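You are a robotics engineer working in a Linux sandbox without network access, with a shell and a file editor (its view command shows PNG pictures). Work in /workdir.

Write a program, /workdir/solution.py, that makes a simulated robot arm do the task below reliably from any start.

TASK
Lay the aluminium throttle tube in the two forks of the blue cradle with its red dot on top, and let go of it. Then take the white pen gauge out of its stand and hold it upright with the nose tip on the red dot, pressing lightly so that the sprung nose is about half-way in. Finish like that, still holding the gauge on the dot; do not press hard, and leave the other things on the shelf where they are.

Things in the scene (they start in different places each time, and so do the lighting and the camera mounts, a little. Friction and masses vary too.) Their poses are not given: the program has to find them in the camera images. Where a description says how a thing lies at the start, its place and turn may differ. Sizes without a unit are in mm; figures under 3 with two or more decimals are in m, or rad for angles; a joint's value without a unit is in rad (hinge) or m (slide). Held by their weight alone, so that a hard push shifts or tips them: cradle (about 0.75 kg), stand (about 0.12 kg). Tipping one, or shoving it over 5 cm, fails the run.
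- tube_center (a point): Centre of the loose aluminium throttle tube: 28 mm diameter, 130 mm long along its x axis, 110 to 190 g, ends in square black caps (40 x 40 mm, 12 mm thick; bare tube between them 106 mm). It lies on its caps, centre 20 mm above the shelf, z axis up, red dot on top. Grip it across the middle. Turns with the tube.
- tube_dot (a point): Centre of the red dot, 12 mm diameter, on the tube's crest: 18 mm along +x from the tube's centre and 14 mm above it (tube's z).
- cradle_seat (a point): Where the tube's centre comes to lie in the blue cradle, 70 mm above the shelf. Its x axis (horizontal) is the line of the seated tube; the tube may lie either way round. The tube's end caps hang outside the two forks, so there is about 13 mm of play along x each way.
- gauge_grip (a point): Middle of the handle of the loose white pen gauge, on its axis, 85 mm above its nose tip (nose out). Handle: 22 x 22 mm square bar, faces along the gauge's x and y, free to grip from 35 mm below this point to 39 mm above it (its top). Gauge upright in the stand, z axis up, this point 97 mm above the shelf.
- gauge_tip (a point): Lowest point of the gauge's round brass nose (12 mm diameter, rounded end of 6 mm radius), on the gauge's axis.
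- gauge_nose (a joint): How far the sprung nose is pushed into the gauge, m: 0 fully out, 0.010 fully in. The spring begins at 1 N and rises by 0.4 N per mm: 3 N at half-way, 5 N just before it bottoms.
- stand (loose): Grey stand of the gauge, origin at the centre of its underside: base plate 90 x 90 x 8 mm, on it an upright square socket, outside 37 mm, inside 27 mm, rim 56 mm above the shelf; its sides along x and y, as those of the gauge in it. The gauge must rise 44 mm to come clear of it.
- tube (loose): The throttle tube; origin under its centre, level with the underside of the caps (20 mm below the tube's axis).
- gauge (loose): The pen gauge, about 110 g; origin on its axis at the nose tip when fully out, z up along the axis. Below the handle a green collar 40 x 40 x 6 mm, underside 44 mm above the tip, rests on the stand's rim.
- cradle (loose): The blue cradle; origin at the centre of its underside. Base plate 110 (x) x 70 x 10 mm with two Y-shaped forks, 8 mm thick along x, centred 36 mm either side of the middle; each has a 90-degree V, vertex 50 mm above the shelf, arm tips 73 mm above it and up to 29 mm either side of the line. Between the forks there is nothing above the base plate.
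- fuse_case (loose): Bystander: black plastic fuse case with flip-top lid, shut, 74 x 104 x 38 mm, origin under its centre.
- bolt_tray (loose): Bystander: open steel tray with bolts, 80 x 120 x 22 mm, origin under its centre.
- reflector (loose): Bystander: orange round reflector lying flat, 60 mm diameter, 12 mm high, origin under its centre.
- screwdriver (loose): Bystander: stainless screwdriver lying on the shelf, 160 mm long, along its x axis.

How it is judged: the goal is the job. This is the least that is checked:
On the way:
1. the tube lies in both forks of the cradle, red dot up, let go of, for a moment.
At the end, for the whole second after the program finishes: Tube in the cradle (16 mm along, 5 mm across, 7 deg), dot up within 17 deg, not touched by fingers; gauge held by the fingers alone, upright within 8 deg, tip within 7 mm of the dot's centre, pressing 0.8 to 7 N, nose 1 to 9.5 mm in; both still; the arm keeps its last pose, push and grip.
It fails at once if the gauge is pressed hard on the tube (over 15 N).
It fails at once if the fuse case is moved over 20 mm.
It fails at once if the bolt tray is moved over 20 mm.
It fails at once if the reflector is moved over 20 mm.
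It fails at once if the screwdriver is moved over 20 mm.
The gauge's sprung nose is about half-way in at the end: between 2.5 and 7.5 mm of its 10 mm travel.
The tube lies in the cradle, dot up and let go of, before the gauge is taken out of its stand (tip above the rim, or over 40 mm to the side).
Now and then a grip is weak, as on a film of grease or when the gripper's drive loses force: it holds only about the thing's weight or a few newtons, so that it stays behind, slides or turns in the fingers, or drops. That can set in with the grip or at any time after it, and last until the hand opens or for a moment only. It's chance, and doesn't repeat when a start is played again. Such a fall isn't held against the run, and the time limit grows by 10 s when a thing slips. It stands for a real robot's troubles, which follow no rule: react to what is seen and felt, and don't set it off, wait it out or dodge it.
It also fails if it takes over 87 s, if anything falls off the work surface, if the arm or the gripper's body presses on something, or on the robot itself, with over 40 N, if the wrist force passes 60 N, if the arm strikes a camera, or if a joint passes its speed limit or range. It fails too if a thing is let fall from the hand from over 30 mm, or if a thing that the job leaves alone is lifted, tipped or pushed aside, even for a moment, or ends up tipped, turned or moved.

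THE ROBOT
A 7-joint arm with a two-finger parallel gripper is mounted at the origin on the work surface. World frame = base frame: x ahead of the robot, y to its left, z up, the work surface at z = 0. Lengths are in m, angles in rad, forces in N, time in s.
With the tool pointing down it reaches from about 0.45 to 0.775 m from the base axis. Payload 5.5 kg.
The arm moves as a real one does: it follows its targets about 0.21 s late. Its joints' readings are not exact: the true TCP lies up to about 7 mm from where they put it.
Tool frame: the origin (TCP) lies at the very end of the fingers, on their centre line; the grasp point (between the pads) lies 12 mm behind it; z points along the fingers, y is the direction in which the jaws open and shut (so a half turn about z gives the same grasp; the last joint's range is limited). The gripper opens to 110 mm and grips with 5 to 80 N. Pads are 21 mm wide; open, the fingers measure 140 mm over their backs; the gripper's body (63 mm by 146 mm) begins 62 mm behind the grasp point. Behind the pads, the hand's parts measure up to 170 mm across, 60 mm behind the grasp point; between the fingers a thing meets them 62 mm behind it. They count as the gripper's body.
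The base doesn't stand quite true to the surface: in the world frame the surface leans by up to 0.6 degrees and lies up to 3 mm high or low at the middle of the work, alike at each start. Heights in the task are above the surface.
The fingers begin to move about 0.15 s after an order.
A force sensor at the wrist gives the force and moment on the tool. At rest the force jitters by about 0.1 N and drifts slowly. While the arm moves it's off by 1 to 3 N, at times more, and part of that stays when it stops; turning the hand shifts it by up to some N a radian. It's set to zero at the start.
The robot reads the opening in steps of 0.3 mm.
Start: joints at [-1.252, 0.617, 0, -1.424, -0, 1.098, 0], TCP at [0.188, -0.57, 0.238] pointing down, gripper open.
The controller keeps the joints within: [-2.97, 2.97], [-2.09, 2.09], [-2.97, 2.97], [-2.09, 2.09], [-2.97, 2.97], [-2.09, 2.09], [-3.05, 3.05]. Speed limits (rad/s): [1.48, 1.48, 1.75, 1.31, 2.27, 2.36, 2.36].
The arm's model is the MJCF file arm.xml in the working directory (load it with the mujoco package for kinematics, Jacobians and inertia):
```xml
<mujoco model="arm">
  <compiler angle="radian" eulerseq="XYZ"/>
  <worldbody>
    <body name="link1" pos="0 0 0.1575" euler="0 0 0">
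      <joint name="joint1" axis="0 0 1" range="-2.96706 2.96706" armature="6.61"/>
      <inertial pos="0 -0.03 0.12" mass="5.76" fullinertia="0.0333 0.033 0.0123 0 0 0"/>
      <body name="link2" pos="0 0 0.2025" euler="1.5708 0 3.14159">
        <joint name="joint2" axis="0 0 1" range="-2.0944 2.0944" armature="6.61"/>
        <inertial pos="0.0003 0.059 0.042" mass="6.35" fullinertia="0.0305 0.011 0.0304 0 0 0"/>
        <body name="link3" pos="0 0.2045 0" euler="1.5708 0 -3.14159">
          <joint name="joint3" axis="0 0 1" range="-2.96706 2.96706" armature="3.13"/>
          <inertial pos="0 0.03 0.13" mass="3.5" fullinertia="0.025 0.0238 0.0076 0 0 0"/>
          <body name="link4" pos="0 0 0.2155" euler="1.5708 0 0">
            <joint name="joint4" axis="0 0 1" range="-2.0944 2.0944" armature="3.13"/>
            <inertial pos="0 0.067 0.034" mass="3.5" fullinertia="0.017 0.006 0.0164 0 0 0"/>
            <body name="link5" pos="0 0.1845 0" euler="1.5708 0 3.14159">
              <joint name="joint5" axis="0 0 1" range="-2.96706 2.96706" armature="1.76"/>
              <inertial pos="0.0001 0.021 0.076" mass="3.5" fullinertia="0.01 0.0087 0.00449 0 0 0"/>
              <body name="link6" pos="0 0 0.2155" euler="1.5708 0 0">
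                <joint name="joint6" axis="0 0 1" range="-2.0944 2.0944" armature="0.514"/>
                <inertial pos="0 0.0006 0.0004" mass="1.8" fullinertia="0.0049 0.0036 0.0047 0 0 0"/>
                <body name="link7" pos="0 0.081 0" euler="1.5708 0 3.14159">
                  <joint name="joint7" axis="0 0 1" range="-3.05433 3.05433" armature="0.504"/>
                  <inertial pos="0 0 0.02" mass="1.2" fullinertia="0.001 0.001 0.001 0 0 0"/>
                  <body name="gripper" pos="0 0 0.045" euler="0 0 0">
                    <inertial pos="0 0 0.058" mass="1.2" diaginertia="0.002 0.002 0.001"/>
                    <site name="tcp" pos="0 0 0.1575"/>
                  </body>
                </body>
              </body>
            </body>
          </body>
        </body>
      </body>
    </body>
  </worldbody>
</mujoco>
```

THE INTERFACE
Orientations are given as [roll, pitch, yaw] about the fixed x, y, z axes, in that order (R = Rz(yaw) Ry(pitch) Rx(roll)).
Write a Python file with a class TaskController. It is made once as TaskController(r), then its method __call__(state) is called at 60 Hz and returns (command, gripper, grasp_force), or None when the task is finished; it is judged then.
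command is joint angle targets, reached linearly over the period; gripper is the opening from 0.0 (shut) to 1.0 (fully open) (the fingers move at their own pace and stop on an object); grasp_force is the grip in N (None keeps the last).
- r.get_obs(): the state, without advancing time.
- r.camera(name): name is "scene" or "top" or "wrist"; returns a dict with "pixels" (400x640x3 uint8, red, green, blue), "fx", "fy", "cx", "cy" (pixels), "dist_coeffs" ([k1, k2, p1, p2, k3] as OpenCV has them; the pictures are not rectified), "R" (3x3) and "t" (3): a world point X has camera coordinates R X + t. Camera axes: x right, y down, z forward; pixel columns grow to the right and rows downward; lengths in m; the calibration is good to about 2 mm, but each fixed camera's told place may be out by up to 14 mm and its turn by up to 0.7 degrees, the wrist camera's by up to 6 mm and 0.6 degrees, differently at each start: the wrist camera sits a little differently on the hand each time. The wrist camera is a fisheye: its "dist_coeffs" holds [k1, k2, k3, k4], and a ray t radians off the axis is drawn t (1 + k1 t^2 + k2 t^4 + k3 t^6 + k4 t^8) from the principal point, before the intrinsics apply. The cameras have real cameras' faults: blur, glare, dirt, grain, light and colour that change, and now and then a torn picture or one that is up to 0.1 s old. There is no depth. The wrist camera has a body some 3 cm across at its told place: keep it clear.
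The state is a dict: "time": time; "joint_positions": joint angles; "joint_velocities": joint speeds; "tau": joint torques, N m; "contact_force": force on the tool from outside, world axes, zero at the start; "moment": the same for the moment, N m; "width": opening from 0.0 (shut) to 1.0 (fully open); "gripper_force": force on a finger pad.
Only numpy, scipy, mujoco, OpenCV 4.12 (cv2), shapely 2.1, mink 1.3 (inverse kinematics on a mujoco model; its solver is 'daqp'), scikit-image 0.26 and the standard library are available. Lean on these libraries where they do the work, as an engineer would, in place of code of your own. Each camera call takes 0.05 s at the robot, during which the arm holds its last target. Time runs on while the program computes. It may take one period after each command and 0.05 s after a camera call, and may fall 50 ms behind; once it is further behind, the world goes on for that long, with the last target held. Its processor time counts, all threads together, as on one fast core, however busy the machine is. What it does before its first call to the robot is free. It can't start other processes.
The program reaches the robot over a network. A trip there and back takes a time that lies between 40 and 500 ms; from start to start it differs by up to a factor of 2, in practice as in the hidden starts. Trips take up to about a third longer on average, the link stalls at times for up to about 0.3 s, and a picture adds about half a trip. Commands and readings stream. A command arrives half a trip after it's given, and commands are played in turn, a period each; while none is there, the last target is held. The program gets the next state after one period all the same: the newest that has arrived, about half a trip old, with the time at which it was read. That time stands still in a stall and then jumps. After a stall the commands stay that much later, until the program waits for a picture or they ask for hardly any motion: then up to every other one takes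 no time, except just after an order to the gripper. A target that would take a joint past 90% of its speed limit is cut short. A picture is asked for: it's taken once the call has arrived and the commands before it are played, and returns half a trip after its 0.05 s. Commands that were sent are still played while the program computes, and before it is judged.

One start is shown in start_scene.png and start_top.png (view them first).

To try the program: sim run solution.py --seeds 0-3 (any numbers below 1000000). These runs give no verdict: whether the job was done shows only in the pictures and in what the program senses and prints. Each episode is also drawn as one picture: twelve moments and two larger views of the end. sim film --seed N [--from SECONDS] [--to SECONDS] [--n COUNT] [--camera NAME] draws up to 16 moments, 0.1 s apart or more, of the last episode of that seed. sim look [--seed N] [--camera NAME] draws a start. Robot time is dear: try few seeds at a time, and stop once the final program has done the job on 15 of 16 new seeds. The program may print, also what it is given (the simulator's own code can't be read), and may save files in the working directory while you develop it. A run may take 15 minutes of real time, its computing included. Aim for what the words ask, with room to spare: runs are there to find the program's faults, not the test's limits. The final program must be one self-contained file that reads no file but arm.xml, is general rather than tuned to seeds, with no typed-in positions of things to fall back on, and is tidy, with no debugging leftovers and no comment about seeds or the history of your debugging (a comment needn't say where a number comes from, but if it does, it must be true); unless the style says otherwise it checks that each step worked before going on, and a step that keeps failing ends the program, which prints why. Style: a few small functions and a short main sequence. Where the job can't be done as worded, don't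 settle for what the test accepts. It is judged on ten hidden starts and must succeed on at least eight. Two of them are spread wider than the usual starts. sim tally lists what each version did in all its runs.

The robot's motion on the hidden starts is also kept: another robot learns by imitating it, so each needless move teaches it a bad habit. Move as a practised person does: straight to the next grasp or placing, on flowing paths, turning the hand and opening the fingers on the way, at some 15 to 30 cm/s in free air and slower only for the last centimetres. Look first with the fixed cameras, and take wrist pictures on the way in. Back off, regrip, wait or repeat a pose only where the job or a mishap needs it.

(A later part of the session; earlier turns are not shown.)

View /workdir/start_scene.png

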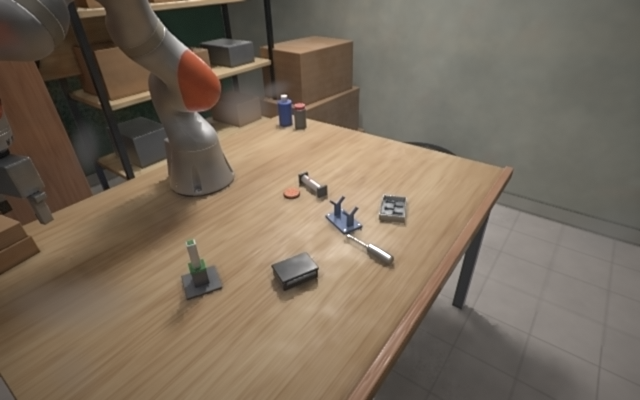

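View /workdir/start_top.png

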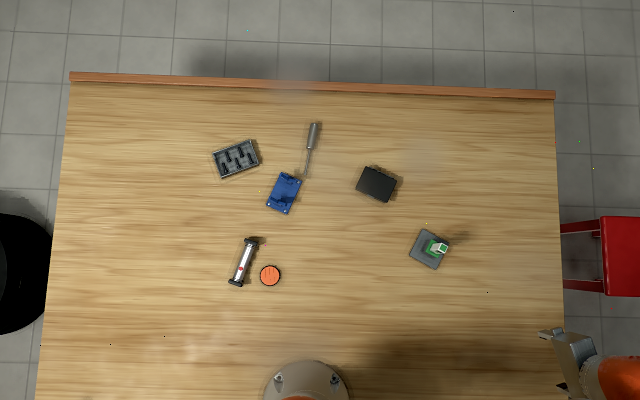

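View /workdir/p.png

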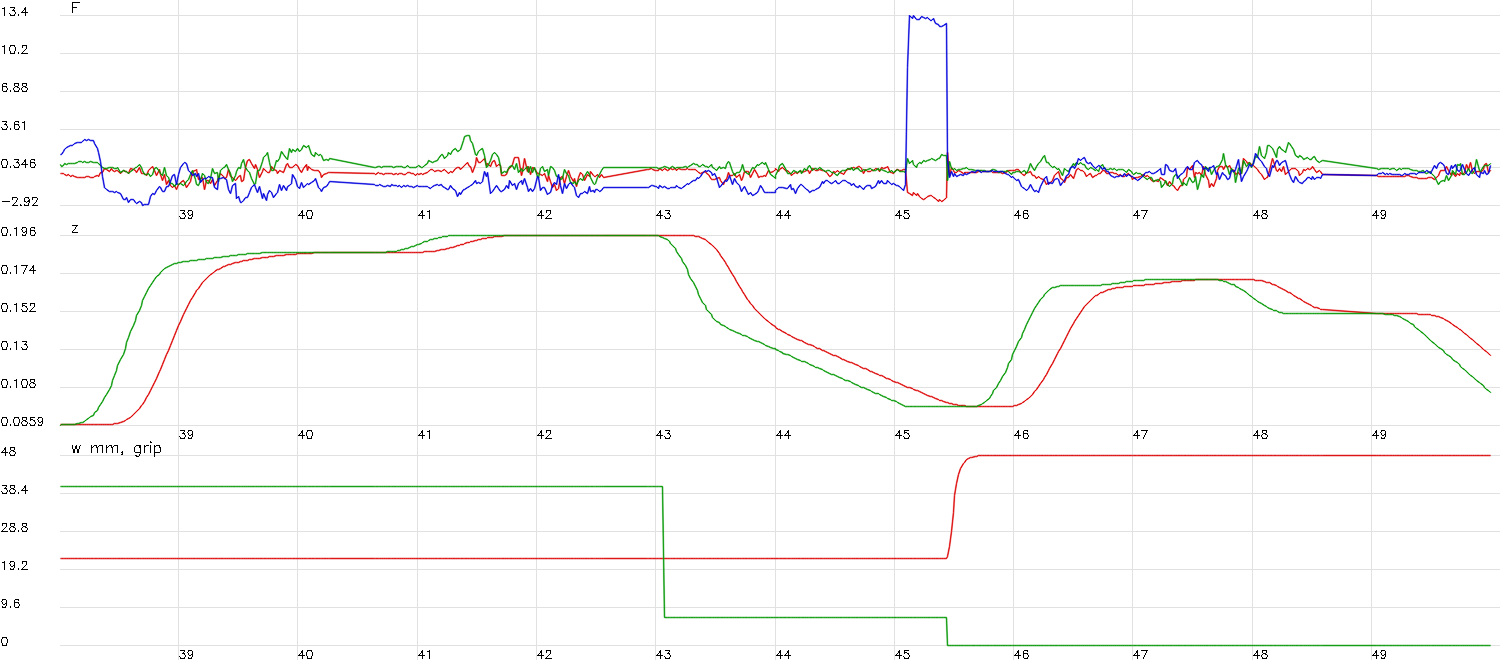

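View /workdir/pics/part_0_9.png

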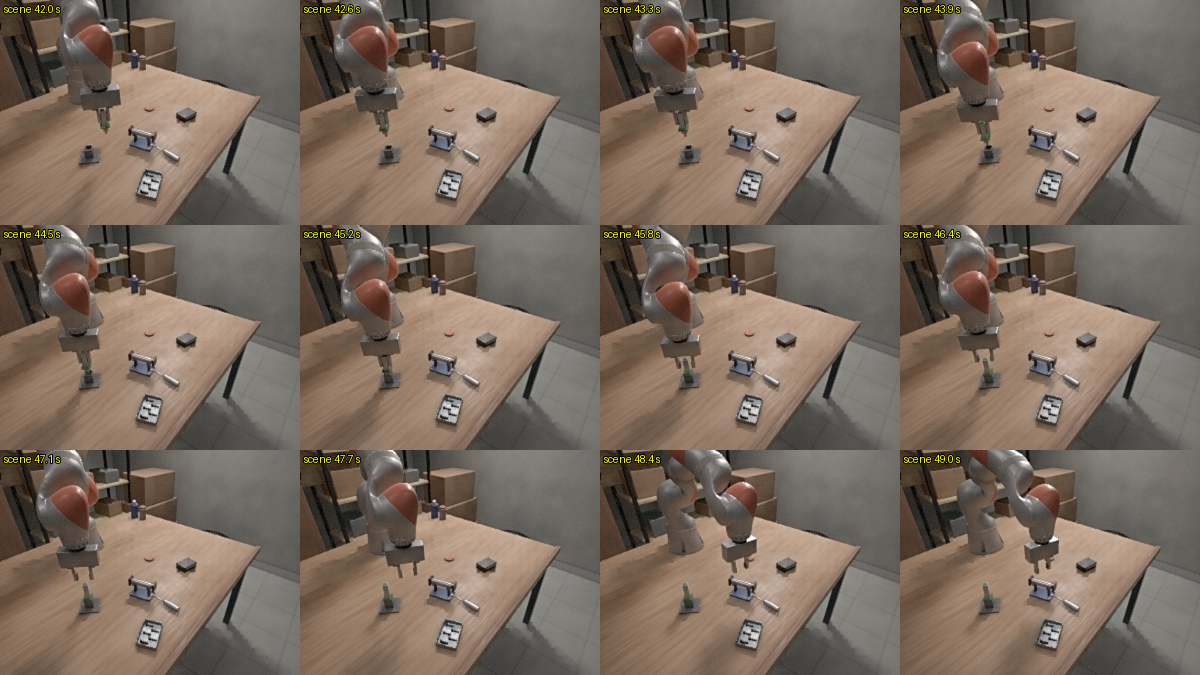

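```bash
cd /workdir; python - <<'E'
s=open('solution.py').read()
def rep(a,b):
    global s
    assert s.count(a)==1,(s.count(a),a); s=s.replace(a,b)
def between(a,b,new):
    global s
    i=s.index(a); j=s.index(b,i); s=s[:i]+new+s[j:]
rep("LAST=[]\n",""); rep("    LAST[:]=[blurred[peak]]\n","")
rep("blurred[peak] < 0.12","blurred[peak] < 0.08")
rep('''    red = -colour[..., 2] / (colour[..., 0] + 20) * seen * (np.abs(angle) < 75 * DEG)
''','''    red = -colour[..., 2] / (colour[..., 0] + 20)
    red = (red - max(0, np.median(red))) * seen * (np.abs(angle) < 75 * DEG)
''')
rep("yield from self.settle(4 * MM)\n        shot","yield from self.settle(2.5 * MM)\n        shot")
between('        far = norm((goal','    def wait','''        far = norm((goal - start)[:2, 3]) > 40 * MM
        vias = [start @ pose((0, 0, -30 * MM))] if not self.holding and start[2, 3] < goal[2, 3] - 30 * MM else []
        vias += [raised(T, clear - T[2, 3]) for T in ([start, *vias][-1], goal) if far and T[2, 3] < clear]
        yield from self.move([(T, FREE) for T in (*vias, goal)], blend=0.8 if far else 0.5)

''')
rep('''"""Go to goal in one arc that keeps the fingertips at the height clear or above on the way."""''','''"""Go to goal in one arc, at the height clear or above. An open hand first backs out along its fingers."""''')
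between('    kept, found_kept','def tube_grips','''    kept, found_kept = fit(view, poses, {}, pads, (1.5, 0.3, 2, 3 if name == "tube" else 0.3, 0.7, 0.3))
    slid, found_slid = fit(view, poses, {}, pads, (8, 0.3, 14 if name == "tube" else 44, 0.3, 30, 0.3))
    distance, angle = gap(slid[name], kept[name])
    poses = slid if found_slid > max(ENOUGH, found_kept) and (distance > 5 * MM or angle > 5 * DEG) else kept
    robot.held = inv(hand) @ poses[name]
    return poses


def sight(robot, world, names, doubt, others=()):
    """Update the named things from a wrist picture, taking another if they do not show well. Gives the view."""
    for _ in range(3):
        view = yield from robot.look()
        hiding = {**{name: world[name] for name in others}, **in_hand(robot, view)}
        seen, found = fit(view, {name: world[name] for name in names}, hiding, world[names[0]], doubt)
        if found > ENOUGH and "tube" in seen:
            seen["tube"] = dotted(view, seen["tube"], hiding)
        if found > ENOUGH and seen[names[0]] is not None:
            world.update(seen)
            return view
    if names == ["cradle"]:
        raise Failure("the wrist camera does not show the cradle")
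    raise Setback(names[-1], "is not seen where it should be")


def dotted(view, tube, others):
    """The tube's pose made exact by its dot; as it is if the dot is out of sight; None if the dot is missing."""
    marked = with_dot(view, tube, others)
    if marked is None:
        parts = parts_of({**view.hand, **others, "tube": tube})
        return None if in_sight(parts, view.eye, apply(tube, np.add(DOT, 6 * MM * BOX_EDGES[:, 0] * (1, 1, 0)))).all() else tube
    tube = fit(view, {"tube": marked, "dot": marked}, others, marked, (2, 1, 1.5, 4, 0.3, 1))[0]["tube"]
    exact = with_dot(view, tube, others)
    return marked if exact is None else exact


def find_again(robot, world, name, place):
    """Look from above, then from the other side, for a thing that got away: in its holder or lying near place."""
    holder, robot.opening = HOME[name][0], OPENING
    options = spun(pose((*place, 0.15 if name == "tube" else 0.19)) @ DOWN, 24)
    for _ in range(2):
        above = robot.choose(options)
        options = [T for T in options if gap(T, above)[1] > 140 * DEG]
        yield from robot.travel(above, 0.17)
        view = yield from robot.look()
        seen, found = fit(view, {holder: world[holder]}, {}, world[holder], (12, 12, 2, 0.3, 0.3, 5))
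        world.update(seen if found > 0.7 else {})
        others = {k: T for k, T in world.items() if k != name}
        doubt = (14, 3, 2, 45, 1, 2) if name == "tube" else (2, 2, 1, 1, 1, 3)
        area = np.repeat(place, 2) + (-0.22, 0.22, -0.22, 0.22)
        seen, found = max(fit(view, {name: home(world, name)}, others, home(world, name), doubt),
                          detect(view, {name: LYING[name]}, others, area, 2 * np.pi), key=lambda result: result[1])
        if found > ENOUGH:
            marked = with_dot(view, seen[name], others) if name == "tube" else seen[name]
            world[name] = seen[name] @ turn(x=np.pi) if marked is None else marked
            return
    raise Failure(f"the {name} is lost")


# ---------------------------------------------------------------- the steps

''')
rep("-10.5 * MM) @ DOWN","-9.5 * MM) @ DOWN")
rep("heights = np.arange(z.min() - MM, z.max(), 0.1 * MM)","heights = np.arange(z.min() - MM, z.max() + 8 * MM, 0.1 * MM)")
between("def press(","    for _ in range(3):\n        yield from robot.settle(0.3",'''def press(robot, touch):
    """Lower the gauge until the nose is half-way in; touch is the hand's pose at which the tip should meet the dot."""
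    weight, start = robot.push(6), len(robot.felt)

    def slow_part():
        return [felt for felt in robot.felt[start:] if felt[0] < touch[2, 3] + 7 * MM]

    def half_way():
        return (robot.push() > weight + 1 and len(slow_part()) > 10
                and robot.target[2, 3] < nose_model(slow_part(), weight)[0] - 5 * MM)

    legs = [(raised(touch, min(20 * MM, (robot.target - touch)[2, 3])), APPROACH), (raised(touch, 6 * MM), 0.7 * NEAR),
            (raised(touch, -14 * MM), CREEP)]
    yield from robot.move(legs, until=lambda: half_way() or robot.push() > weight + 4.5)
    yield from robot.settle(0.3 * MM)
    contact, weight = nose_model(slow_part() or robot.felt[-1:], weight)
''')
rep("(0, 0, 45 * MM)","(0, 0, 50 * MM)")
between("def put_gauge_back","class TaskController",'''def put_gauge_back(robot, world):
    """Stand the gauge in its stand again, to be gripped anew."""
    world["gauge"] = upright(home(world, "gauge"))
    above = over(robot, raised(world["gauge"], 0.11), 4)
    yield from robot.travel(above, above[2, 3])
    in_hand(robot, (yield from robot.look()))
    slot, weight, robot.grip = over(robot, world["gauge"], 4), robot.push(6), LIGHT
    legs = [(raised(slot, 50 * MM), APPROACH), (raised(slot, 6 * MM), 0.6 * NEAR), (raised(slot, -4 * MM), CREEP)]
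    yield from robot.move(legs, until=lambda: robot.push() > weight + 4)
    yield from robot.release()


def recover(robot, world, name, place):
    """Empty the hand and learn where the thing is that the setback was about."""
    had_gauge = robot.holding == "gauge"
    if had_gauge:
        yield from put_gauge_back(robot, world)
    if name == "tube" or not had_gauge:
        yield from find_again(robot, world, name, place)


def job(robot):
    world, trouble = survey(robot), None
    robot.calibrate()
    for _ in range(6):
        try:
            if trouble:
                yield from recover(robot, world, *trouble)
            if not at_home(world, "tube"):
                yield from pick_tube(robot, world, first=not trouble)
                yield from lay_tube(robot, world)
            yield from turn_dot_up(robot, world)
            yield from (pick_standing_gauge if at_home(world, "gauge") else pick_lying_gauge)(robot, world)
            yield from hold_on_dot(robot, world)
            return
        except Setback as setback:
            print(f"Setback: {setback}.")
            trouble = setback.name, robot.hand[:2, 3]
    raise Failure("too many setbacks")


''')
between("def turn_dot_up","def pick_standing",'''def turn_dot_up(robot, world):
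    """While the dot is not up, grip the tube with the hand leaning to the dot's side and lay it back leaning the other way."""
    for tries in itertools.count():
        tube, level = world["tube"], upright(world["tube"])
        if abs(dot_roll(tube)) < 11 * DEG:
            return
        if tries == 4:
            raise Failure("the dot will not come to the top")
        lean = np.clip(dot_roll(tube) / 2, -45 * DEG, 45 * DEG)
        start = robot.choose([level @ turn(x=lean) @ inv(level) @ T for T in tube_grips(tube)])
        end = level @ turn(x=-2 * lean) @ inv(level) @ start
        yield from robot.grasp("tube", tube, start)
        yield from robot.move([(raised(start, 12 * MM), NEAR), (raised(end, 14 * MM), NEAR)])
        yield from robot.settle(2 * MM)
        yield from lower_tube(robot, world, end, robot.push(6))


''')
open('solution.py','w').write(s)
s=open('dev/logtail.py').read()
s=s[:s.index('_wd=with_dot')]+'''_wd=dotted
def dotted(view,tube,others):
    out=_wd(view,tube,others)
    if out is None or out is tube: print('  no dot',out is None)
    else: print('  t%.1f dot roll %.1f (caps %.1f) shift %.1f'%(view.shot['time'],dot_roll(out)/DEG,dot_roll(tube)/DEG,gap(out,tube)[0]/MM),(out[:3,3]/MM).round(1))
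    return out
'''+s[s.index('_ih=in_hand'):]
s=s.replace("        try: out=super","        if st['time']>_LIMIT: print('dev stop'); return None\n        try: out=super").replace("_N=[0]","_N=[0]; _LIMIT=45")
open('dev/logtail.py','w').write(s)
E
cat > dev/t8.py <<'E'
from show import *
from solution import *
for fn in sorted(glob.glob('data/run_*.log')):
    D=read(fn); F=[f for f in D['fits'] if f['shot']['name']=='wrist' and list(f['poses'])==['gauge'] and 'stand' not in f['others']]
    if not F: continue
    f=F[0]; v=View(f['shot'],f['T'],f.get('hand') or {k:f['others'][k] for k in('palm','left','right')}); truth=inv(v.hand['palm'])@f['poses']['gauge']; line=fn[9:14]
    for dz,dp in((0,0),(-8,0),(-25,0),(10,0),(0,10),(-6,-20)):
        class R: holding='gauge'; held=pose((0,0,-.012+dz*MM))@turn(y=dp*DEG)@pose((0,0,.012))@truth
        fs=[]; _f=V.fit; V.fit=lambda *a:(fs.append(_f(*a)),fs[-1])[1]
        P=in_hand(R,v); V.fit=_f
        line+=' %.2f/%.2f %s %.0f;'%(fs[0][1],fs[1][1],((R.held-truth)[[0,2],3]/MM).round(1),gap(R.held,truth)[1]/DEG)
    print(line)
E
python dev/t8.py; cat solution.py dev/logtail.py > try.py; sim run try.py --seeds 9-10
```

```text
13030 0.67/0.79 [4.1 4.6] 0; 0.62/0.71 [-3.3 -1.8] 5; 0.19/0.67 [-5.9 -6.2] 6; 0.55/0.70 [ 6.3 11.3] 0; 0.46/0.76 [3.1 5.7] 1; 0.36/0.73 [1.7 3. ] 2;
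31793 0.74/0.77 [ 0.4 -0.4] 0; 0.68/0.75 [-0.1 -7.8] 0; 0.31/0.76 [ 1.5 -1.3] 1; 0.43/0.59 [ 7.7 13.1] 2; 0.44/0.60 [2.4 5.1] 1; 0.42/0.74 [ 0.2 -1. ] 1;
40274 0.73/0.78 [ 1.2 -0.3] 0; 0.71/0.77 [ 1.6 -0.2] 0; 0.27/0.72 [ 0.9 -2. ] 0; 0.43/0.67 [9.8 9.7] 5; 0.36/0.80 [4.7 2.7] 2; 0.33/0.76 [ 0.8 -0.4] 1;
43510 0.71/0.79 [4.9 7.2] 1; 0.53/0.72 [3.6 5.2] 1; 0.16/0.74 [2.4 0.6] 1; 0.37/0.79 [4.9 7.2] 1; 0.31/0.73 [1.1 4.7] 2; 0.23/0.73 [1.2 4.9] 2;
52353 0.94/0.93 [ 0.9 -0.3] 0; 0.80/0.90 [2.2 1.5] 1; 0.26/0.89 [ 1.4 -0.1] 0; 0.51/0.81 [ 6.2 11.6] 1; 0.56/0.96 [1.9 4.8] 1; 0.28/0.97 [0.5 0.6] 1;
64252 0.76/0.68 [ 0.9 -0.1] 0; 0.64/0.68 [2.5 1.2] 1; 0.29/0.66 [ 1.8 -0.4] 0; 0.38/0.71 [6.2 9.1] 2; 0.44/0.70 [1.2 2.2] 1; 0.23/0.70 [1.1 2.3] 1;
82748 0.85/0.81 [-0.1  0.2] 0; 0.78/0.81 [0.1 0.6] 0; 0.29/0.77 [-1.3 -1.8] 1; 0.50/0.78 [ 0.1 10.1] 0; 0.51/0.77 [-1.2  1.4] 2; 0.38/0.81 [-1.3 -0.3] 1;
83330 0.76/0.74 [ 0.6 -0.3] 0; 0.80/0.74 [-0.3 -7.4] 0; 0.32/0.61 [-16.3   0. ] 20; 0.55/0.80 [0.8 9.1] 0; 0.39/0.76 [-0.9 -2.7] 1; 0.40/0.69 [-6.3 -2.1] 7;
seed 9: ran (26.46 s, 0.47 s of it while the program computed)
  peaks (forces smoothed over 0.04 s; joint_speed as a share of its limit): {'wrist_N': 13.57, 'joint_speed': 0.3}
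  printed:
    tag 40274
      t6.6 dot roll -0.1 (caps 0.0) shift 1.3 [422.1 296.7  21.8]
      t11.6 held [ -0.8   0.  -10.1] turn 0.3
      t14.8 dot roll -5.7 (caps -5.2) shift 1.9 [ 627.8 -120.8   69.7]
      t21.9 held [ 1.  -0.  72.8] turn 0.1
      t21.9 dot roll -2.3 (caps -5.2) shift 0.9 [ 629.8 -120.9   70. ]
    nose 5.2 mm in by force, 5.0 mm by height
      t25.1 held [ 1.5 -0.  72.8] turn 0.1
seed 10: ran (29.11 s, 0.85 s of it while the program computed)
  peaks (forces smoothed over 0.04 s; joint_speed as a share of its limit): {'wrist_N': 13.43, 'joint_speed': 0.38}
  printed:
    tag 31793
      t4.6 dot roll 1.5 (caps -0.0) shift 1.1 [ 503.4 -170.4   20.5]
    Setback: the tube slipped out of the fingers.
      t10.0 dot roll 2.1 (caps 0.2) shift 0.9 [ 503.6 -169.6   20.2]
      t14.1 held [-1.   0.  -9.5] turn 0.4
      t17.2 dot roll 4.6 (caps 6.9) shift 1.1 [552.   -6.2  71. ]
      t24.3 held [ 0.4  0.  72.8] turn 0.0
      t24.3 dot roll -4.6 (caps 4.5) shift 1.5 [551.6  -6.7  71. ]
    nose 4.9 mm in by force, 4.9 mm by height
      t27.7 held [ 0.9 -0.  72.3] turn 0.1
seed 9 drawn, picture: /workdir/pics/film_15_9.png
seed 10 drawn, picture: /workdir/pics/film_15_10.png
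2 run
```

```bash
cd /workdir; cat > dev/t9.py <<'E'
from show import *
from solution import *
ims=[]
for fn in sorted(glob.glob('data/run_*.log'))[:10]:
    D=read(fn); F=[f for f in D['fits'] if f['shot']['name']=='wrist' and list(f['poses'])==['gauge']]
    for f,T in ((F[0],F[0]['out'][0]['gauge']),(F[1],F[1]['poses']['gauge'])):
        v=View(f['shot'],f['T'],f.get('hand') or {k:f['others'][k] for k in('palm','left','right')}); v.pixels=f['shot']['pixels']
        ims.append(overlay(V,v,{'gauge':T},k=10))
montage(ims[::2][:5]+ims[1::2][:5]+ims[::2][5:]+ims[1::2][5:],5,size=(390,390))
E
python dev/t9.py
```

View /workdir/m.png

View /workdir/pics/film_15_10.png

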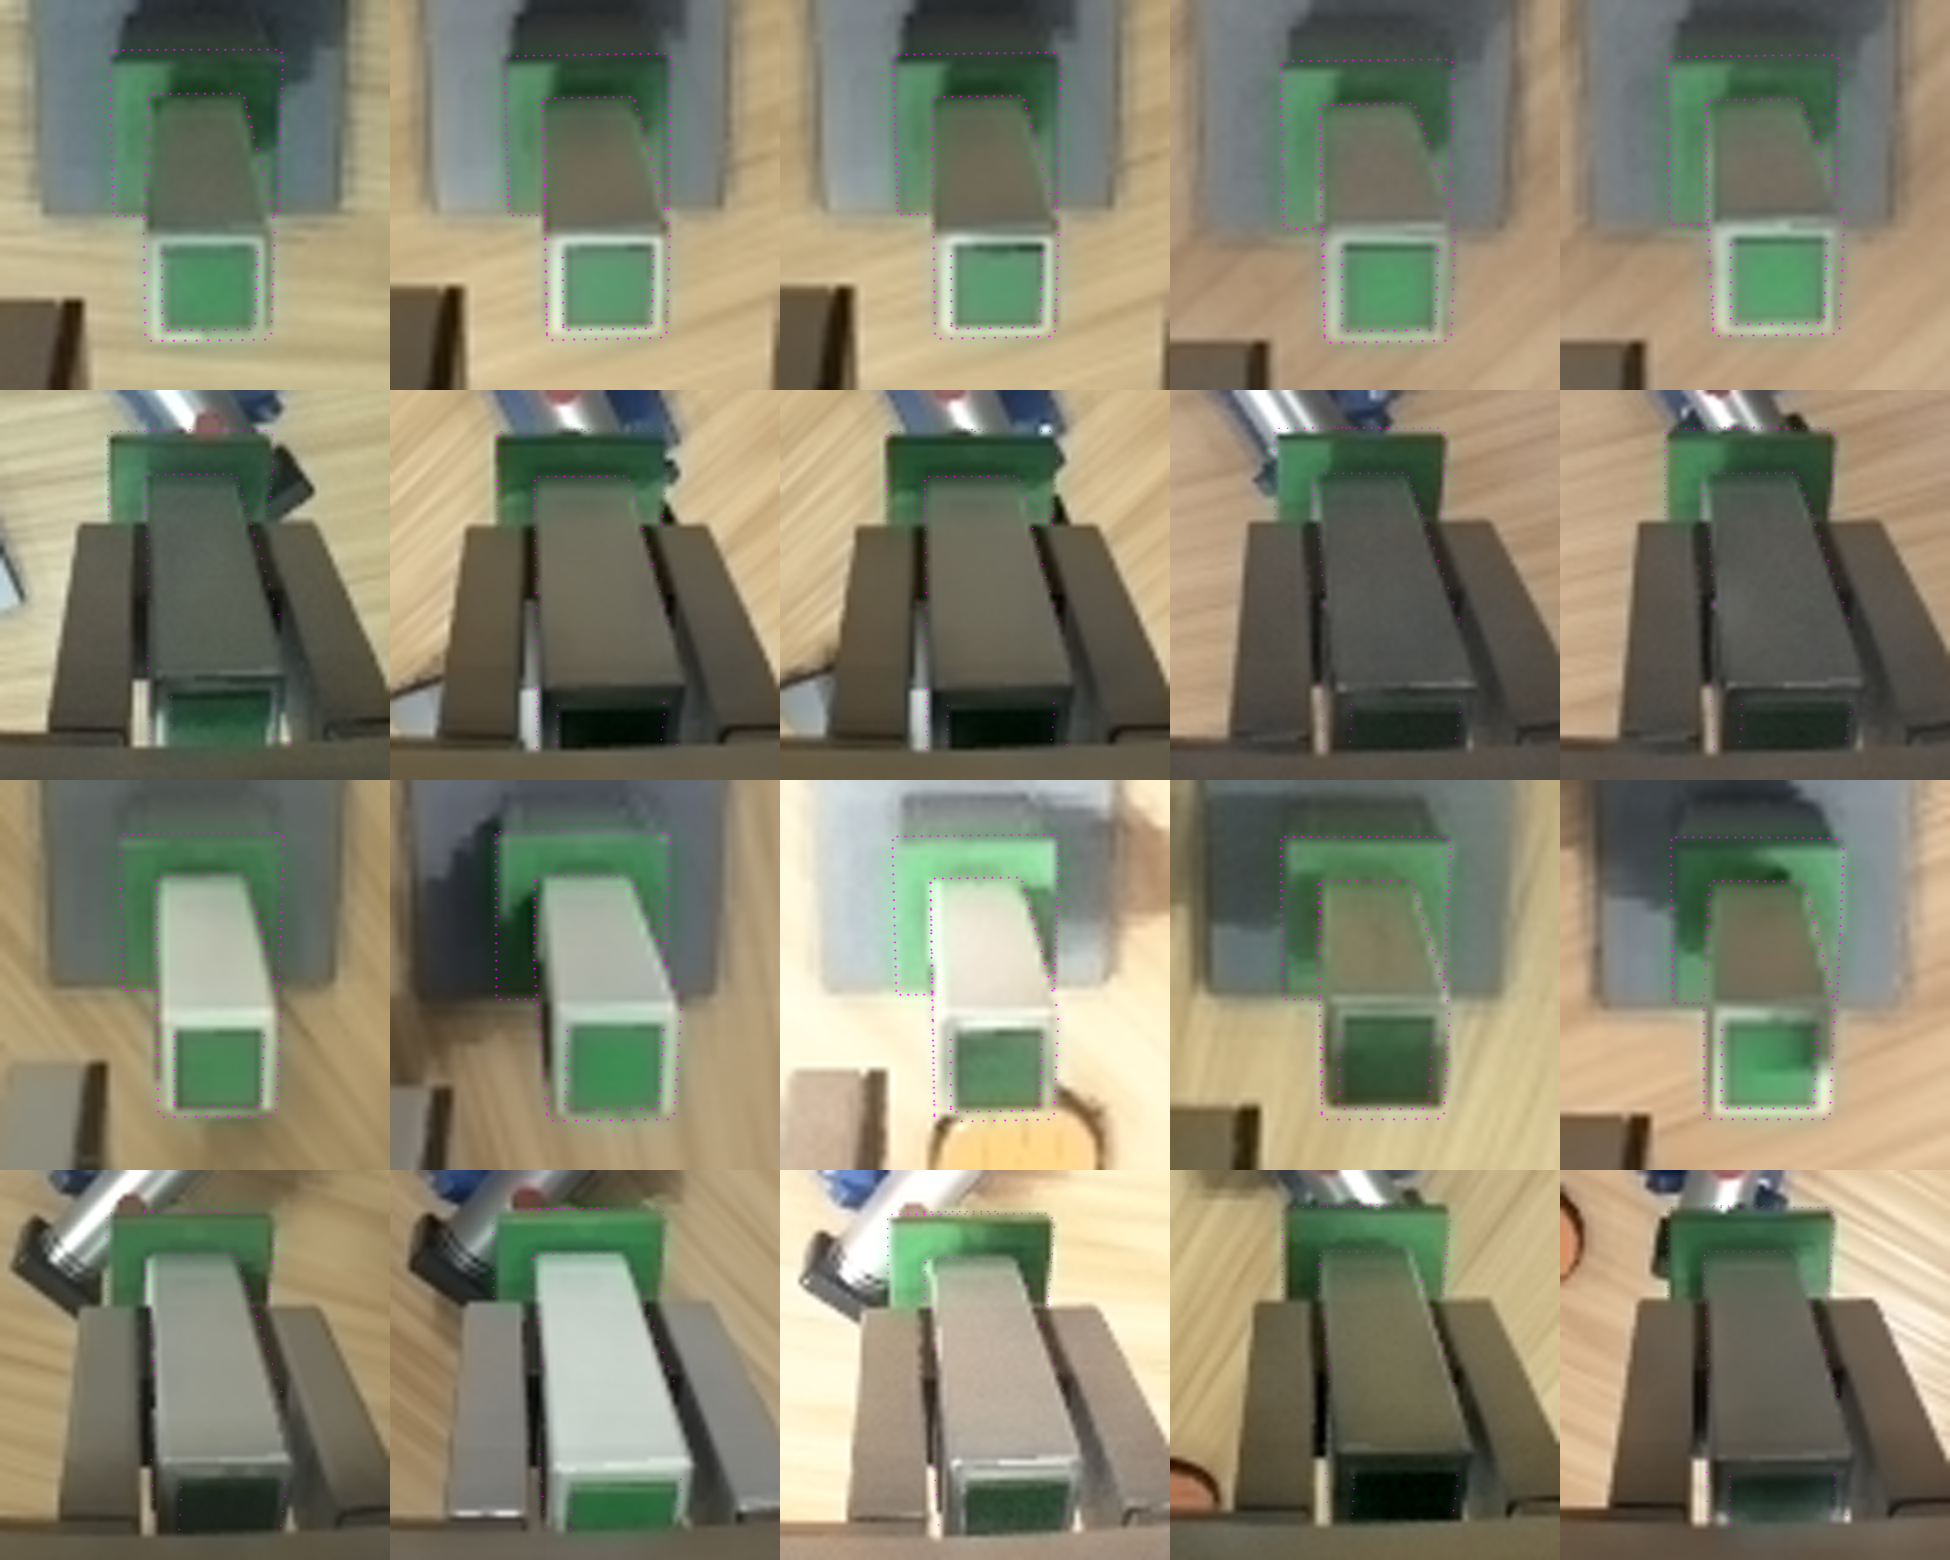

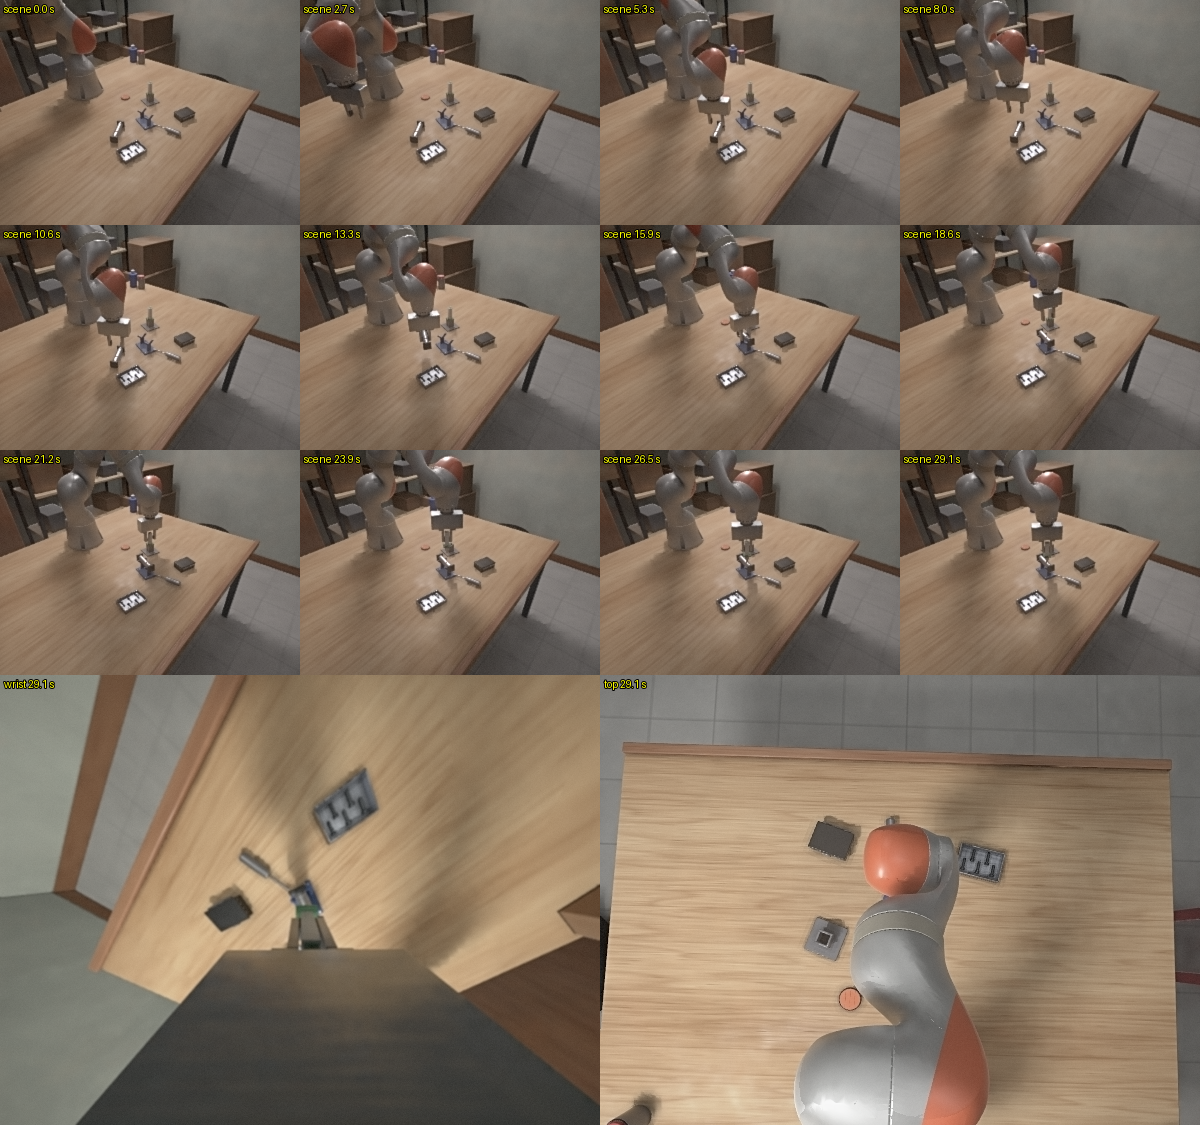

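```bash
cd /workdir; cat > dev/ed.py <<'E'
class Ed:
    def __init__(s,fn='/workdir/solution.py'): s.fn=fn; s.s=open(fn).read()
    def rep(s,a,b):
        assert s.s.count(a)==1,(s.s.count(a),a); s.s=s.s.replace(a,b)
    def between(s,a,b,new):
        i=s.s.index(a); j=s.s.index(b,i); s.s=s.s[:i]+new+s.s[j:]
    def save(s): open(s.fn,'w').write(s.s)
E
PYTHONPATH=dev python - <<'E'
from ed import Ed
e=Ed()
e.rep("box((0, 0, 124.5), (16, 16, 2), GREEN)","box((0, 0, 124.5), (16, 16, 1), GREEN)")
e.rep('''    alu, white, black = ((pairs == colour).all(axis=2).any(axis=0) for colour in (ALU, WHITE, BLACK))
    return np.subtract(*features(pairs)) * np.where(((alu | white) & ~black)[:, None], (0, 0, 1, 1), (1, 1, 1, 0))''','''    alu, white, black, green = ((pairs == colour).all(axis=2).any(axis=0) for colour in (ALU, WHITE, BLACK, GREEN))
    by_hue = (alu | white) & ~(black | green)
    return np.subtract(*features(pairs)) * np.where(by_hue[:, None], (0, 0, 1, 1), (1, 1, 1, 0))''')
e.rep("pads = hand @ pose((0, 0, -12 * MM))","pads = hand @ pose((0, 0, -12 * MM), (0, np.arctan2(-hand[2, 0], -hand[2, 2]), 0))  # its z points down")
e.rep('(8, 0.3, 14 if name == "tube" else 44, 0.3, 30, 0.3)','(1.5, 0.3, 14 if name == "tube" else 44, 0.3, 30, 0.3)')
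e.rep("max(ENOUGH, found_kept) and (distance > 5 * MM or angle > 5 * DEG)","max(ENOUGH, found_kept + 0.04) and (distance > 4 * MM or angle > 4 * DEG)")
e.rep("> 16 * DEG","> 20 * DEG")
e.save()
E
python dev/t8.py; sed -i 's/,LAST\[0\]/,0/; s/reds.append(.*/pass/' dev/t6.py; python dev/t6.py
```

```text
13030 0.53/0.68 [0.3 0.4] 0; 0.49/0.59 [-8.5 -9.5] 6; 0.16/0.59 [-1.1 -5. ] 1; 0.43/0.64 [8.5 5.3] 5; 0.36/0.74 [5.1 0.8] 3; 0.29/0.67 [ 2.5 -5.1] 3;
31793 0.81/0.79 [ 0.4 -0.7] 0; 0.61/0.79 [ 0.3 -1.8] 0; 0.28/0.79 [ 0.4 -2.6] 1; 0.41/0.77 [3.3 2.7] 2; 0.40/0.78 [ 0.  -1.8] 0; 0.39/0.76 [ 3.3 -3.5] 4;
31793 0.83/0.80 [ 0.6 -0.6] 0; 0.61/0.80 [ 0.7 -1.8] 0; 0.28/0.82 [ 0.8 -2.6] 1; 0.42/0.65 [10.4  8.4] 6; 0.40/0.81 [ 0.5 -1.8] 0; 0.38/0.82 [ 3.5 -3.5] 4;
40274 0.80/0.90 [ 1.2 -0.4] 0; 0.67/0.90 [ 1.7 -2.2] 1; 0.26/0.79 [-0.3 -5.4] 0; 0.33/0.78 [4.5 1.5] 2; 0.31/0.79 [4.2 0.1] 3; 0.32/0.78 [ 3.8 -4.2] 4;
40274 0.80/0.87 [ 0.7 -0.2] 0; 0.60/0.87 [ 1.1 -1. ] 0; 0.26/0.69 [-0.5 -4.6] 0; 0.42/0.79 [3.5 1.2] 2; 0.31/0.76 [-0.5 -0.7] 1; 0.33/0.60 [-2.2 -7.2] 0;
43510 0.63/0.77 [0.2 0.2] 0; 0.43/0.74 [1.5 0.7] 1; 0.16/0.82 [ 1.7 -0.5] 2; 0.37/0.80 [3.4 2.9] 2; 0.34/0.78 [3.5 2. ] 2; 0.25/0.77 [ 2.9 -1.6] 4;
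52353 0.91/0.90 [0.5 0.2] 0; 0.61/0.87 [ 0.6 -0.4] 0; 0.24/0.87 [ 0.6 -1.1] 1; 0.36/0.91 [1.  0.5] 0; 0.48/0.90 [0.8 0.2] 0; 0.29/0.76 [ 0.3 -4.3] 2;
64252 0.82/0.80 [0.7 0.5] 0; 0.46/0.79 [ 1.3 -0.2] 1; 0.27/0.91 [ 1.7 -1.8] 2; 0.32/0.80 [1.3 0.3] 1; 0.41/0.80 [ 1.2 -0. ] 1; 0.22/0.76 [ 1.5 -4.1] 2;
82748 0.80/0.76 [-0.4  0.3] 0; 0.58/0.76 [-0.9  0.8] 1; 0.27/0.71 [-3.  -1.9] 2; 0.42/0.80 [2.  3.7] 1; 0.39/0.68 [-2.7 -0.7] 2; 0.38/0.80 [ 1.9 -0.5] 3;
83330 0.80/0.86 [ 0.6 -0.3] 0; 0.74/0.72 [-0.4 -7.3] 0; 0.29/0.67 [-12.8  -7. ] 12; 0.43/0.85 [3.1 1.3] 2; 0.41/0.73 [-1.1 -3. ] 1; 0.36/0.61 [-13.6 -15.4] 9;
13030 hover 0.93 z20.8 shift1.0 roll2.6 red0.00 z20.9 | 0.72/0.63 [-1.4  0.1] 1; 0.67/0.64 [-0.3  8.2] 1; 0.41/0.68 [-1.4 -0.3] 1; 0.26/0.65 [-1.7 -1.8] 1; []
31793 hover 0.62 z20.9 shift0.7 roll1.2 red0.00 z21.2 | 0.71/0.72 [-0.9  0.3] 1; 0.69/0.72 [0.3 8. ] 0; 0.36/0.73 [-0.9 -0.5] 1; 0.24/0.66 [-1.4 -2.8] 1; []
31793 hover 0.64 z20.3 shift1.2 roll1.2 red0.00 z20.9 | 0.13/0.29 [-0.1 -0. ] 0; 0.21/0.31 [-1.6  8.5] 1; 0.19/0.31 [0.4 0. ] 15; 0.12/0.11 [-1.  -6.2] 25; []
40274 hover 0.80 z21.4 shift1.5 roll-0.1 red0.00 z21.7 | 0.67/0.63 [-1.2 -0.4] 0; 0.56/0.55 [-0.2  7.9] 0; 0.42/0.68 [-1.3 -2. ] 0; 0.29/0.67 [-1.6 -2.8] 0; []
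40274 hover 0.82 z21.6 shift1.4 roll0.0 red0.00 z21.9 | 0.09/0.16 [-0.8  0.2] 0; 0.13/0.17 [-0.1  8. ] 0; 0.09/0.16 [-0.2  0. ] 15; 0.11/0.13 [-0.8 -5.9] 25; []
43510 hover 0.93 z20.6 shift1.4 roll-1.9 red0.00 z20.8 | 0.65/0.64 [-0.9  0.1] 1; 0.61/0.56 [0.2 7.8] 1; 0.33/0.67 [-1.  -0.4] 1; 0.25/0.68 [-1.3 -1.5] 1; []
52353 hover 0.72 z21.8 shift1.1 roll0.6 red0.00 z22.2 | 0.67/0.68 [-1.2  0.4] 1; 0.64/0.68 [-0.1  8.3] 1; 0.51/0.69 [-0.5  0.3] 2; 0.26/0.62 [-1.4 -1.2] 0; []
64252 hover 0.57 z20.0 shift2.3 roll-7.2 red0.00 z19.9 | 0.61/0.63 [-1.7  0.8] 1; 0.57/0.57 [-0.4  8. ] 1; 0.36/0.61 [-1.3  2.3] 1; 0.17/0.64 [-2.1 -1.9] 1; []
82748 hover 0.96 z22.0 shift1.1 roll0.5 red0.00 z22.5 | 0.64/0.54 [-1.4  0.2] 0; 0.53/0.53 [-0.3  8.1] 0; 0.33/0.63 [-1.3  0.5] 1; 0.35/0.65 [-1.8 -1.8] 1; []
83330 hover 0.69 z18.1 shift3.8 roll-0.6 red0.00 z19.6 | 0.36/0.53 [ 0.4 -0.9] 9; 0.52/0.52 [-2.   8.5] 0; 0.43/0.46 [ 2.  -0.6] 15; 0.35/0.53 [-2.6  4.6] 0; []
```

```bash
cd /workdir; PYTHONPATH=dev python - <<'E'
from ed import Ed
e=Ed()
e.between("    kept, found_kept","def sight",'''    best, best_found = poses, 0
    for doubt in GRIP_DOUBTS[name]:
        seen, found = fit(view, poses, {}, pads, doubt)
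        if found > max(ENOUGH, best_found + 0.08):
            best, best_found = seen, found
    robot.held = inv(hand) @ best[name]
    return best


''')
e.rep("WORK_AREA = (0.2, 0.88, -0.6, 0.6)\n",'''WORK_AREA = (0.2, 0.88, -0.6, 0.6)
GRIP_DOUBTS = {  # held as gripped, slid, slid and turned
    "tube": [(1.5, 0.3, 2, 3, 0.7, 0.3), (8, 0.3, 14, 3, 0.7, 0.3), (8, 0.3, 14, 3, 30, 0.3)],
    "gauge": [(1.5, 0.3, 2, 0.3, 0.7, 0.3), (1, 0.3, 44, 0.3, 0.7, 0.3), (1.5, 0.3, 44, 0.3, 30, 0.3)]}
''')
e.save()
E
sed -i "s/line+=' %.2f\/%.2f %s %.0f;'%(fs\[0\]\[1\],fs\[1\]\[1\],/line+=' %.2f\/%.2f\/%.2f %s %.0f;'%(fs[0][1],fs[1][1],fs[2][1],/" dev/t8.py dev/t6.py; sed -i "s/v=vw(F\[1\])/v=vw([f for f in F if 'cradle' not in f['others'] and f['shot']['time']>F[0]['shot']['time']+2 and (f['doubt'][1]<.6)][0])/" dev/t6.py; python dev/t8.py; python dev/t6.py
```

```text
13030 0.53/0.57/0.68 [ 2.6 -1.8] 2; 0.49/0.57/0.59 [-8.5 -9.5] 6; 0.16/0.56/0.59 [-0.1 -4.6] 0; 0.43/0.54/0.64 [8.5 5.3] 5; 0.36/0.39/0.74 [5.1 0.8] 3; 0.29/0.32/0.67 [ 2.5 -5.1] 3;
31793 0.81/0.78/0.79 [ 0.4 -0.7] 0; 0.61/0.78/0.79 [ 0.1 -1.7] 0; 0.28/0.77/0.79 [-0.2 -3.3] 0; 0.41/0.50/0.77 [3.3 2.7] 2; 0.40/0.46/0.78 [ 0.  -1.8] 0; 0.39/0.34/0.76 [ 3.3 -3.5] 4;
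31793 0.83/0.81/0.80 [ 0.6 -0.6] 0; 0.61/0.81/0.80 [ 0.2 -1.8] 0; 0.28/0.76/0.82 [-0.1 -3.1] 0; 0.42/0.56/0.65 [10.4  8.4] 6; 0.40/0.46/0.81 [ 0.5 -1.8] 0; 0.38/0.37/0.82 [ 3.5 -3.5] 4;
40274 0.80/0.75/0.90 [ 1.7 -2.2] 1; 0.67/0.75/0.90 [ 1.7 -2.2] 1; 0.26/0.75/0.79 [-0.1 -5. ] 0; 0.33/0.81/0.78 [ 0.6 -1.9] 0; 0.31/0.56/0.79 [4.2 0.1] 3; 0.32/0.36/0.78 [ 3.8 -4.2] 4;
40274 0.80/0.79/0.87 [ 0.7 -0.2] 0; 0.60/0.79/0.87 [ 0.2 -1. ] 0; 0.26/0.73/0.69 [ 0.  -4.4] 0; 0.42/0.79/0.79 [0.5 0. ] 0; 0.31/0.44/0.76 [-0.5 -0.7] 1; 0.33/0.36/0.60 [-2.2 -7.2] 0;
43510 0.63/0.71/0.77 [1.5 1.1] 1; 0.43/0.70/0.74 [0.5 1.3] 0; 0.16/0.68/0.82 [ 1.7 -0.5] 2; 0.37/0.72/0.80 [3.4 2.9] 2; 0.34/0.53/0.78 [3.5 2. ] 2; 0.25/0.34/0.77 [ 2.9 -1.6] 4;
52353 0.91/0.90/0.90 [0.5 0.2] 0; 0.61/0.90/0.87 [ 0.4 -0.1] 0; 0.24/0.90/0.87 [ 0.3 -0.5] 0; 0.36/0.90/0.91 [0.5 0.2] 0; 0.48/0.46/0.90 [0.8 0.2] 0; 0.29/0.40/0.76 [ 0.3 -4.3] 2;
64252 0.82/0.81/0.80 [0.7 0.5] 0; 0.46/0.81/0.79 [0.5 0.3] 0; 0.27/0.71/0.91 [ 1.7 -1.8] 2; 0.32/0.81/0.80 [0.6 0.5] 0; 0.41/0.45/0.80 [ 1.2 -0. ] 1; 0.22/0.34/0.76 [ 1.5 -4.1] 2;
82748 0.80/0.78/0.76 [-0.4  0.3] 0; 0.58/0.78/0.76 [-0.3  0.7] 0; 0.27/0.76/0.71 [-0.3 -0.9] 0; 0.42/0.69/0.80 [2.  3.7] 1; 0.39/0.44/0.68 [-2.7 -0.7] 2; 0.38/0.52/0.80 [ 1.9 -0.5] 3;
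83330 0.80/0.73/0.86 [ 0.6 -0.3] 0; 0.74/0.73/0.72 [-0.4 -7.3] 0; 0.29/0.78/0.67 [-0.  -3.7] 0; 0.43/0.79/0.85 [ 0.4 -0.6] 0; 0.41/0.41/0.73 [-1.1 -3. ] 1; 0.36/0.40/0.61 [-13.6 -15.4] 9;
13030 hover 0.93 z20.8 shift1.0 roll2.6 red0.00 z20.9 | 0.72/0.67/0.69 [-1.4  0.1] 1; 0.67/0.67/0.69 [-0.3  8.2] 1; 0.41/0.58/0.71 [-1.5 -0.8] 1; 0.26/0.30/0.71 [-1.7 -1.6] 1; []
31793 hover 0.62 z20.9 shift0.7 roll1.2 red0.00 z21.2 | 0.71/0.65/0.67 [-0.9  0.3] 1; 0.69/0.73/0.73 [0.3 8. ] 0; 0.36/0.56/0.71 [-1.  -1.4] 1; 0.24/0.30/0.73 [-0.5  2.1] 1; []
31793 hover 0.64 z20.3 shift1.2 roll1.2 red0.00 z20.9 | 0.71/0.70/0.70 [-1.3  0.6] 1; 0.69/0.70/0.71 [-0.1  8.1] 0; 0.35/0.52/0.72 [-1.5 -1.9] 1; 0.28/0.35/0.70 [-1.7 -2.6] 1; []
40274 hover 0.80 z21.4 shift1.5 roll-0.1 red0.00 z21.7 | 0.67/0.67/0.68 [-1.2 -0.4] 0; 0.56/0.67/0.68 [-1.5 -2.6] 0; 0.42/0.37/0.69 [-1.4 -2.3] 0; 0.29/0.30/0.68 [-1.5 -2.5] 0; []
40274 hover 0.82 z21.6 shift1.4 roll0.0 red0.00 z21.9 | 0.72/0.69/0.69 [-0.9 -0.5] 0; 0.60/0.69/0.69 [-0.9 -0.8] 0; 0.47/0.49/0.68 [-1.  -1.5] 0; 0.27/0.34/0.68 [-1.  -1.3] 0; []
43510 hover 0.93 z20.6 shift1.4 roll-1.9 red0.00 z20.8 | 0.65/0.67/0.69 [-0.9  0.1] 1; 0.61/0.68/0.71 [-1.2 -1.2] 1; 0.33/0.47/0.69 [-1.1 -0.8] 1; 0.25/0.31/0.66 [-0.9  0.7] 1; []
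52353 hover 0.72 z21.8 shift1.1 roll0.6 red0.00 z22.2 | 0.67/0.68/0.68 [-1.2  0.4] 1; 0.64/0.66/0.67 [-0.1  8.3] 1; 0.51/0.56/0.71 [-0.9  0. ] 1; 0.26/0.31/0.62 [2.2 2.2] 8; []
64252 hover 0.57 z20.0 shift2.3 roll-7.2 red0.00 z19.9 | 0.61/0.61/0.66 [-1.7  0.8] 1; 0.57/0.61/0.65 [-0.4  8. ] 1; 0.36/0.48/0.64 [-2.2 -2. ] 2; 0.17/0.22/0.68 [-2.  -0.9] 2; []
82748 hover 0.96 z22.0 shift1.1 roll0.5 red0.00 z22.5 | 0.64/0.63/0.65 [-1.4  0.2] 0; 0.53/0.63/0.65 [-1.7 -1. ] 1; 0.33/0.40/0.64 [-1.6 -1. ] 1; 0.35/0.34/0.64 [-1.7 -1.5] 1; []
83330 hover 0.69 z18.1 shift3.8 roll-0.6 red0.00 z19.6 | 0.36/0.68/0.70 [-3.9 -5.7] 0; 0.52/0.70/0.70 [-4.  -6.2] 0; 0.43/0.44/0.70 [-3.8 -5.4] 1; 0.35/0.36/0.70 [-4.  -6.2] 1; []
```

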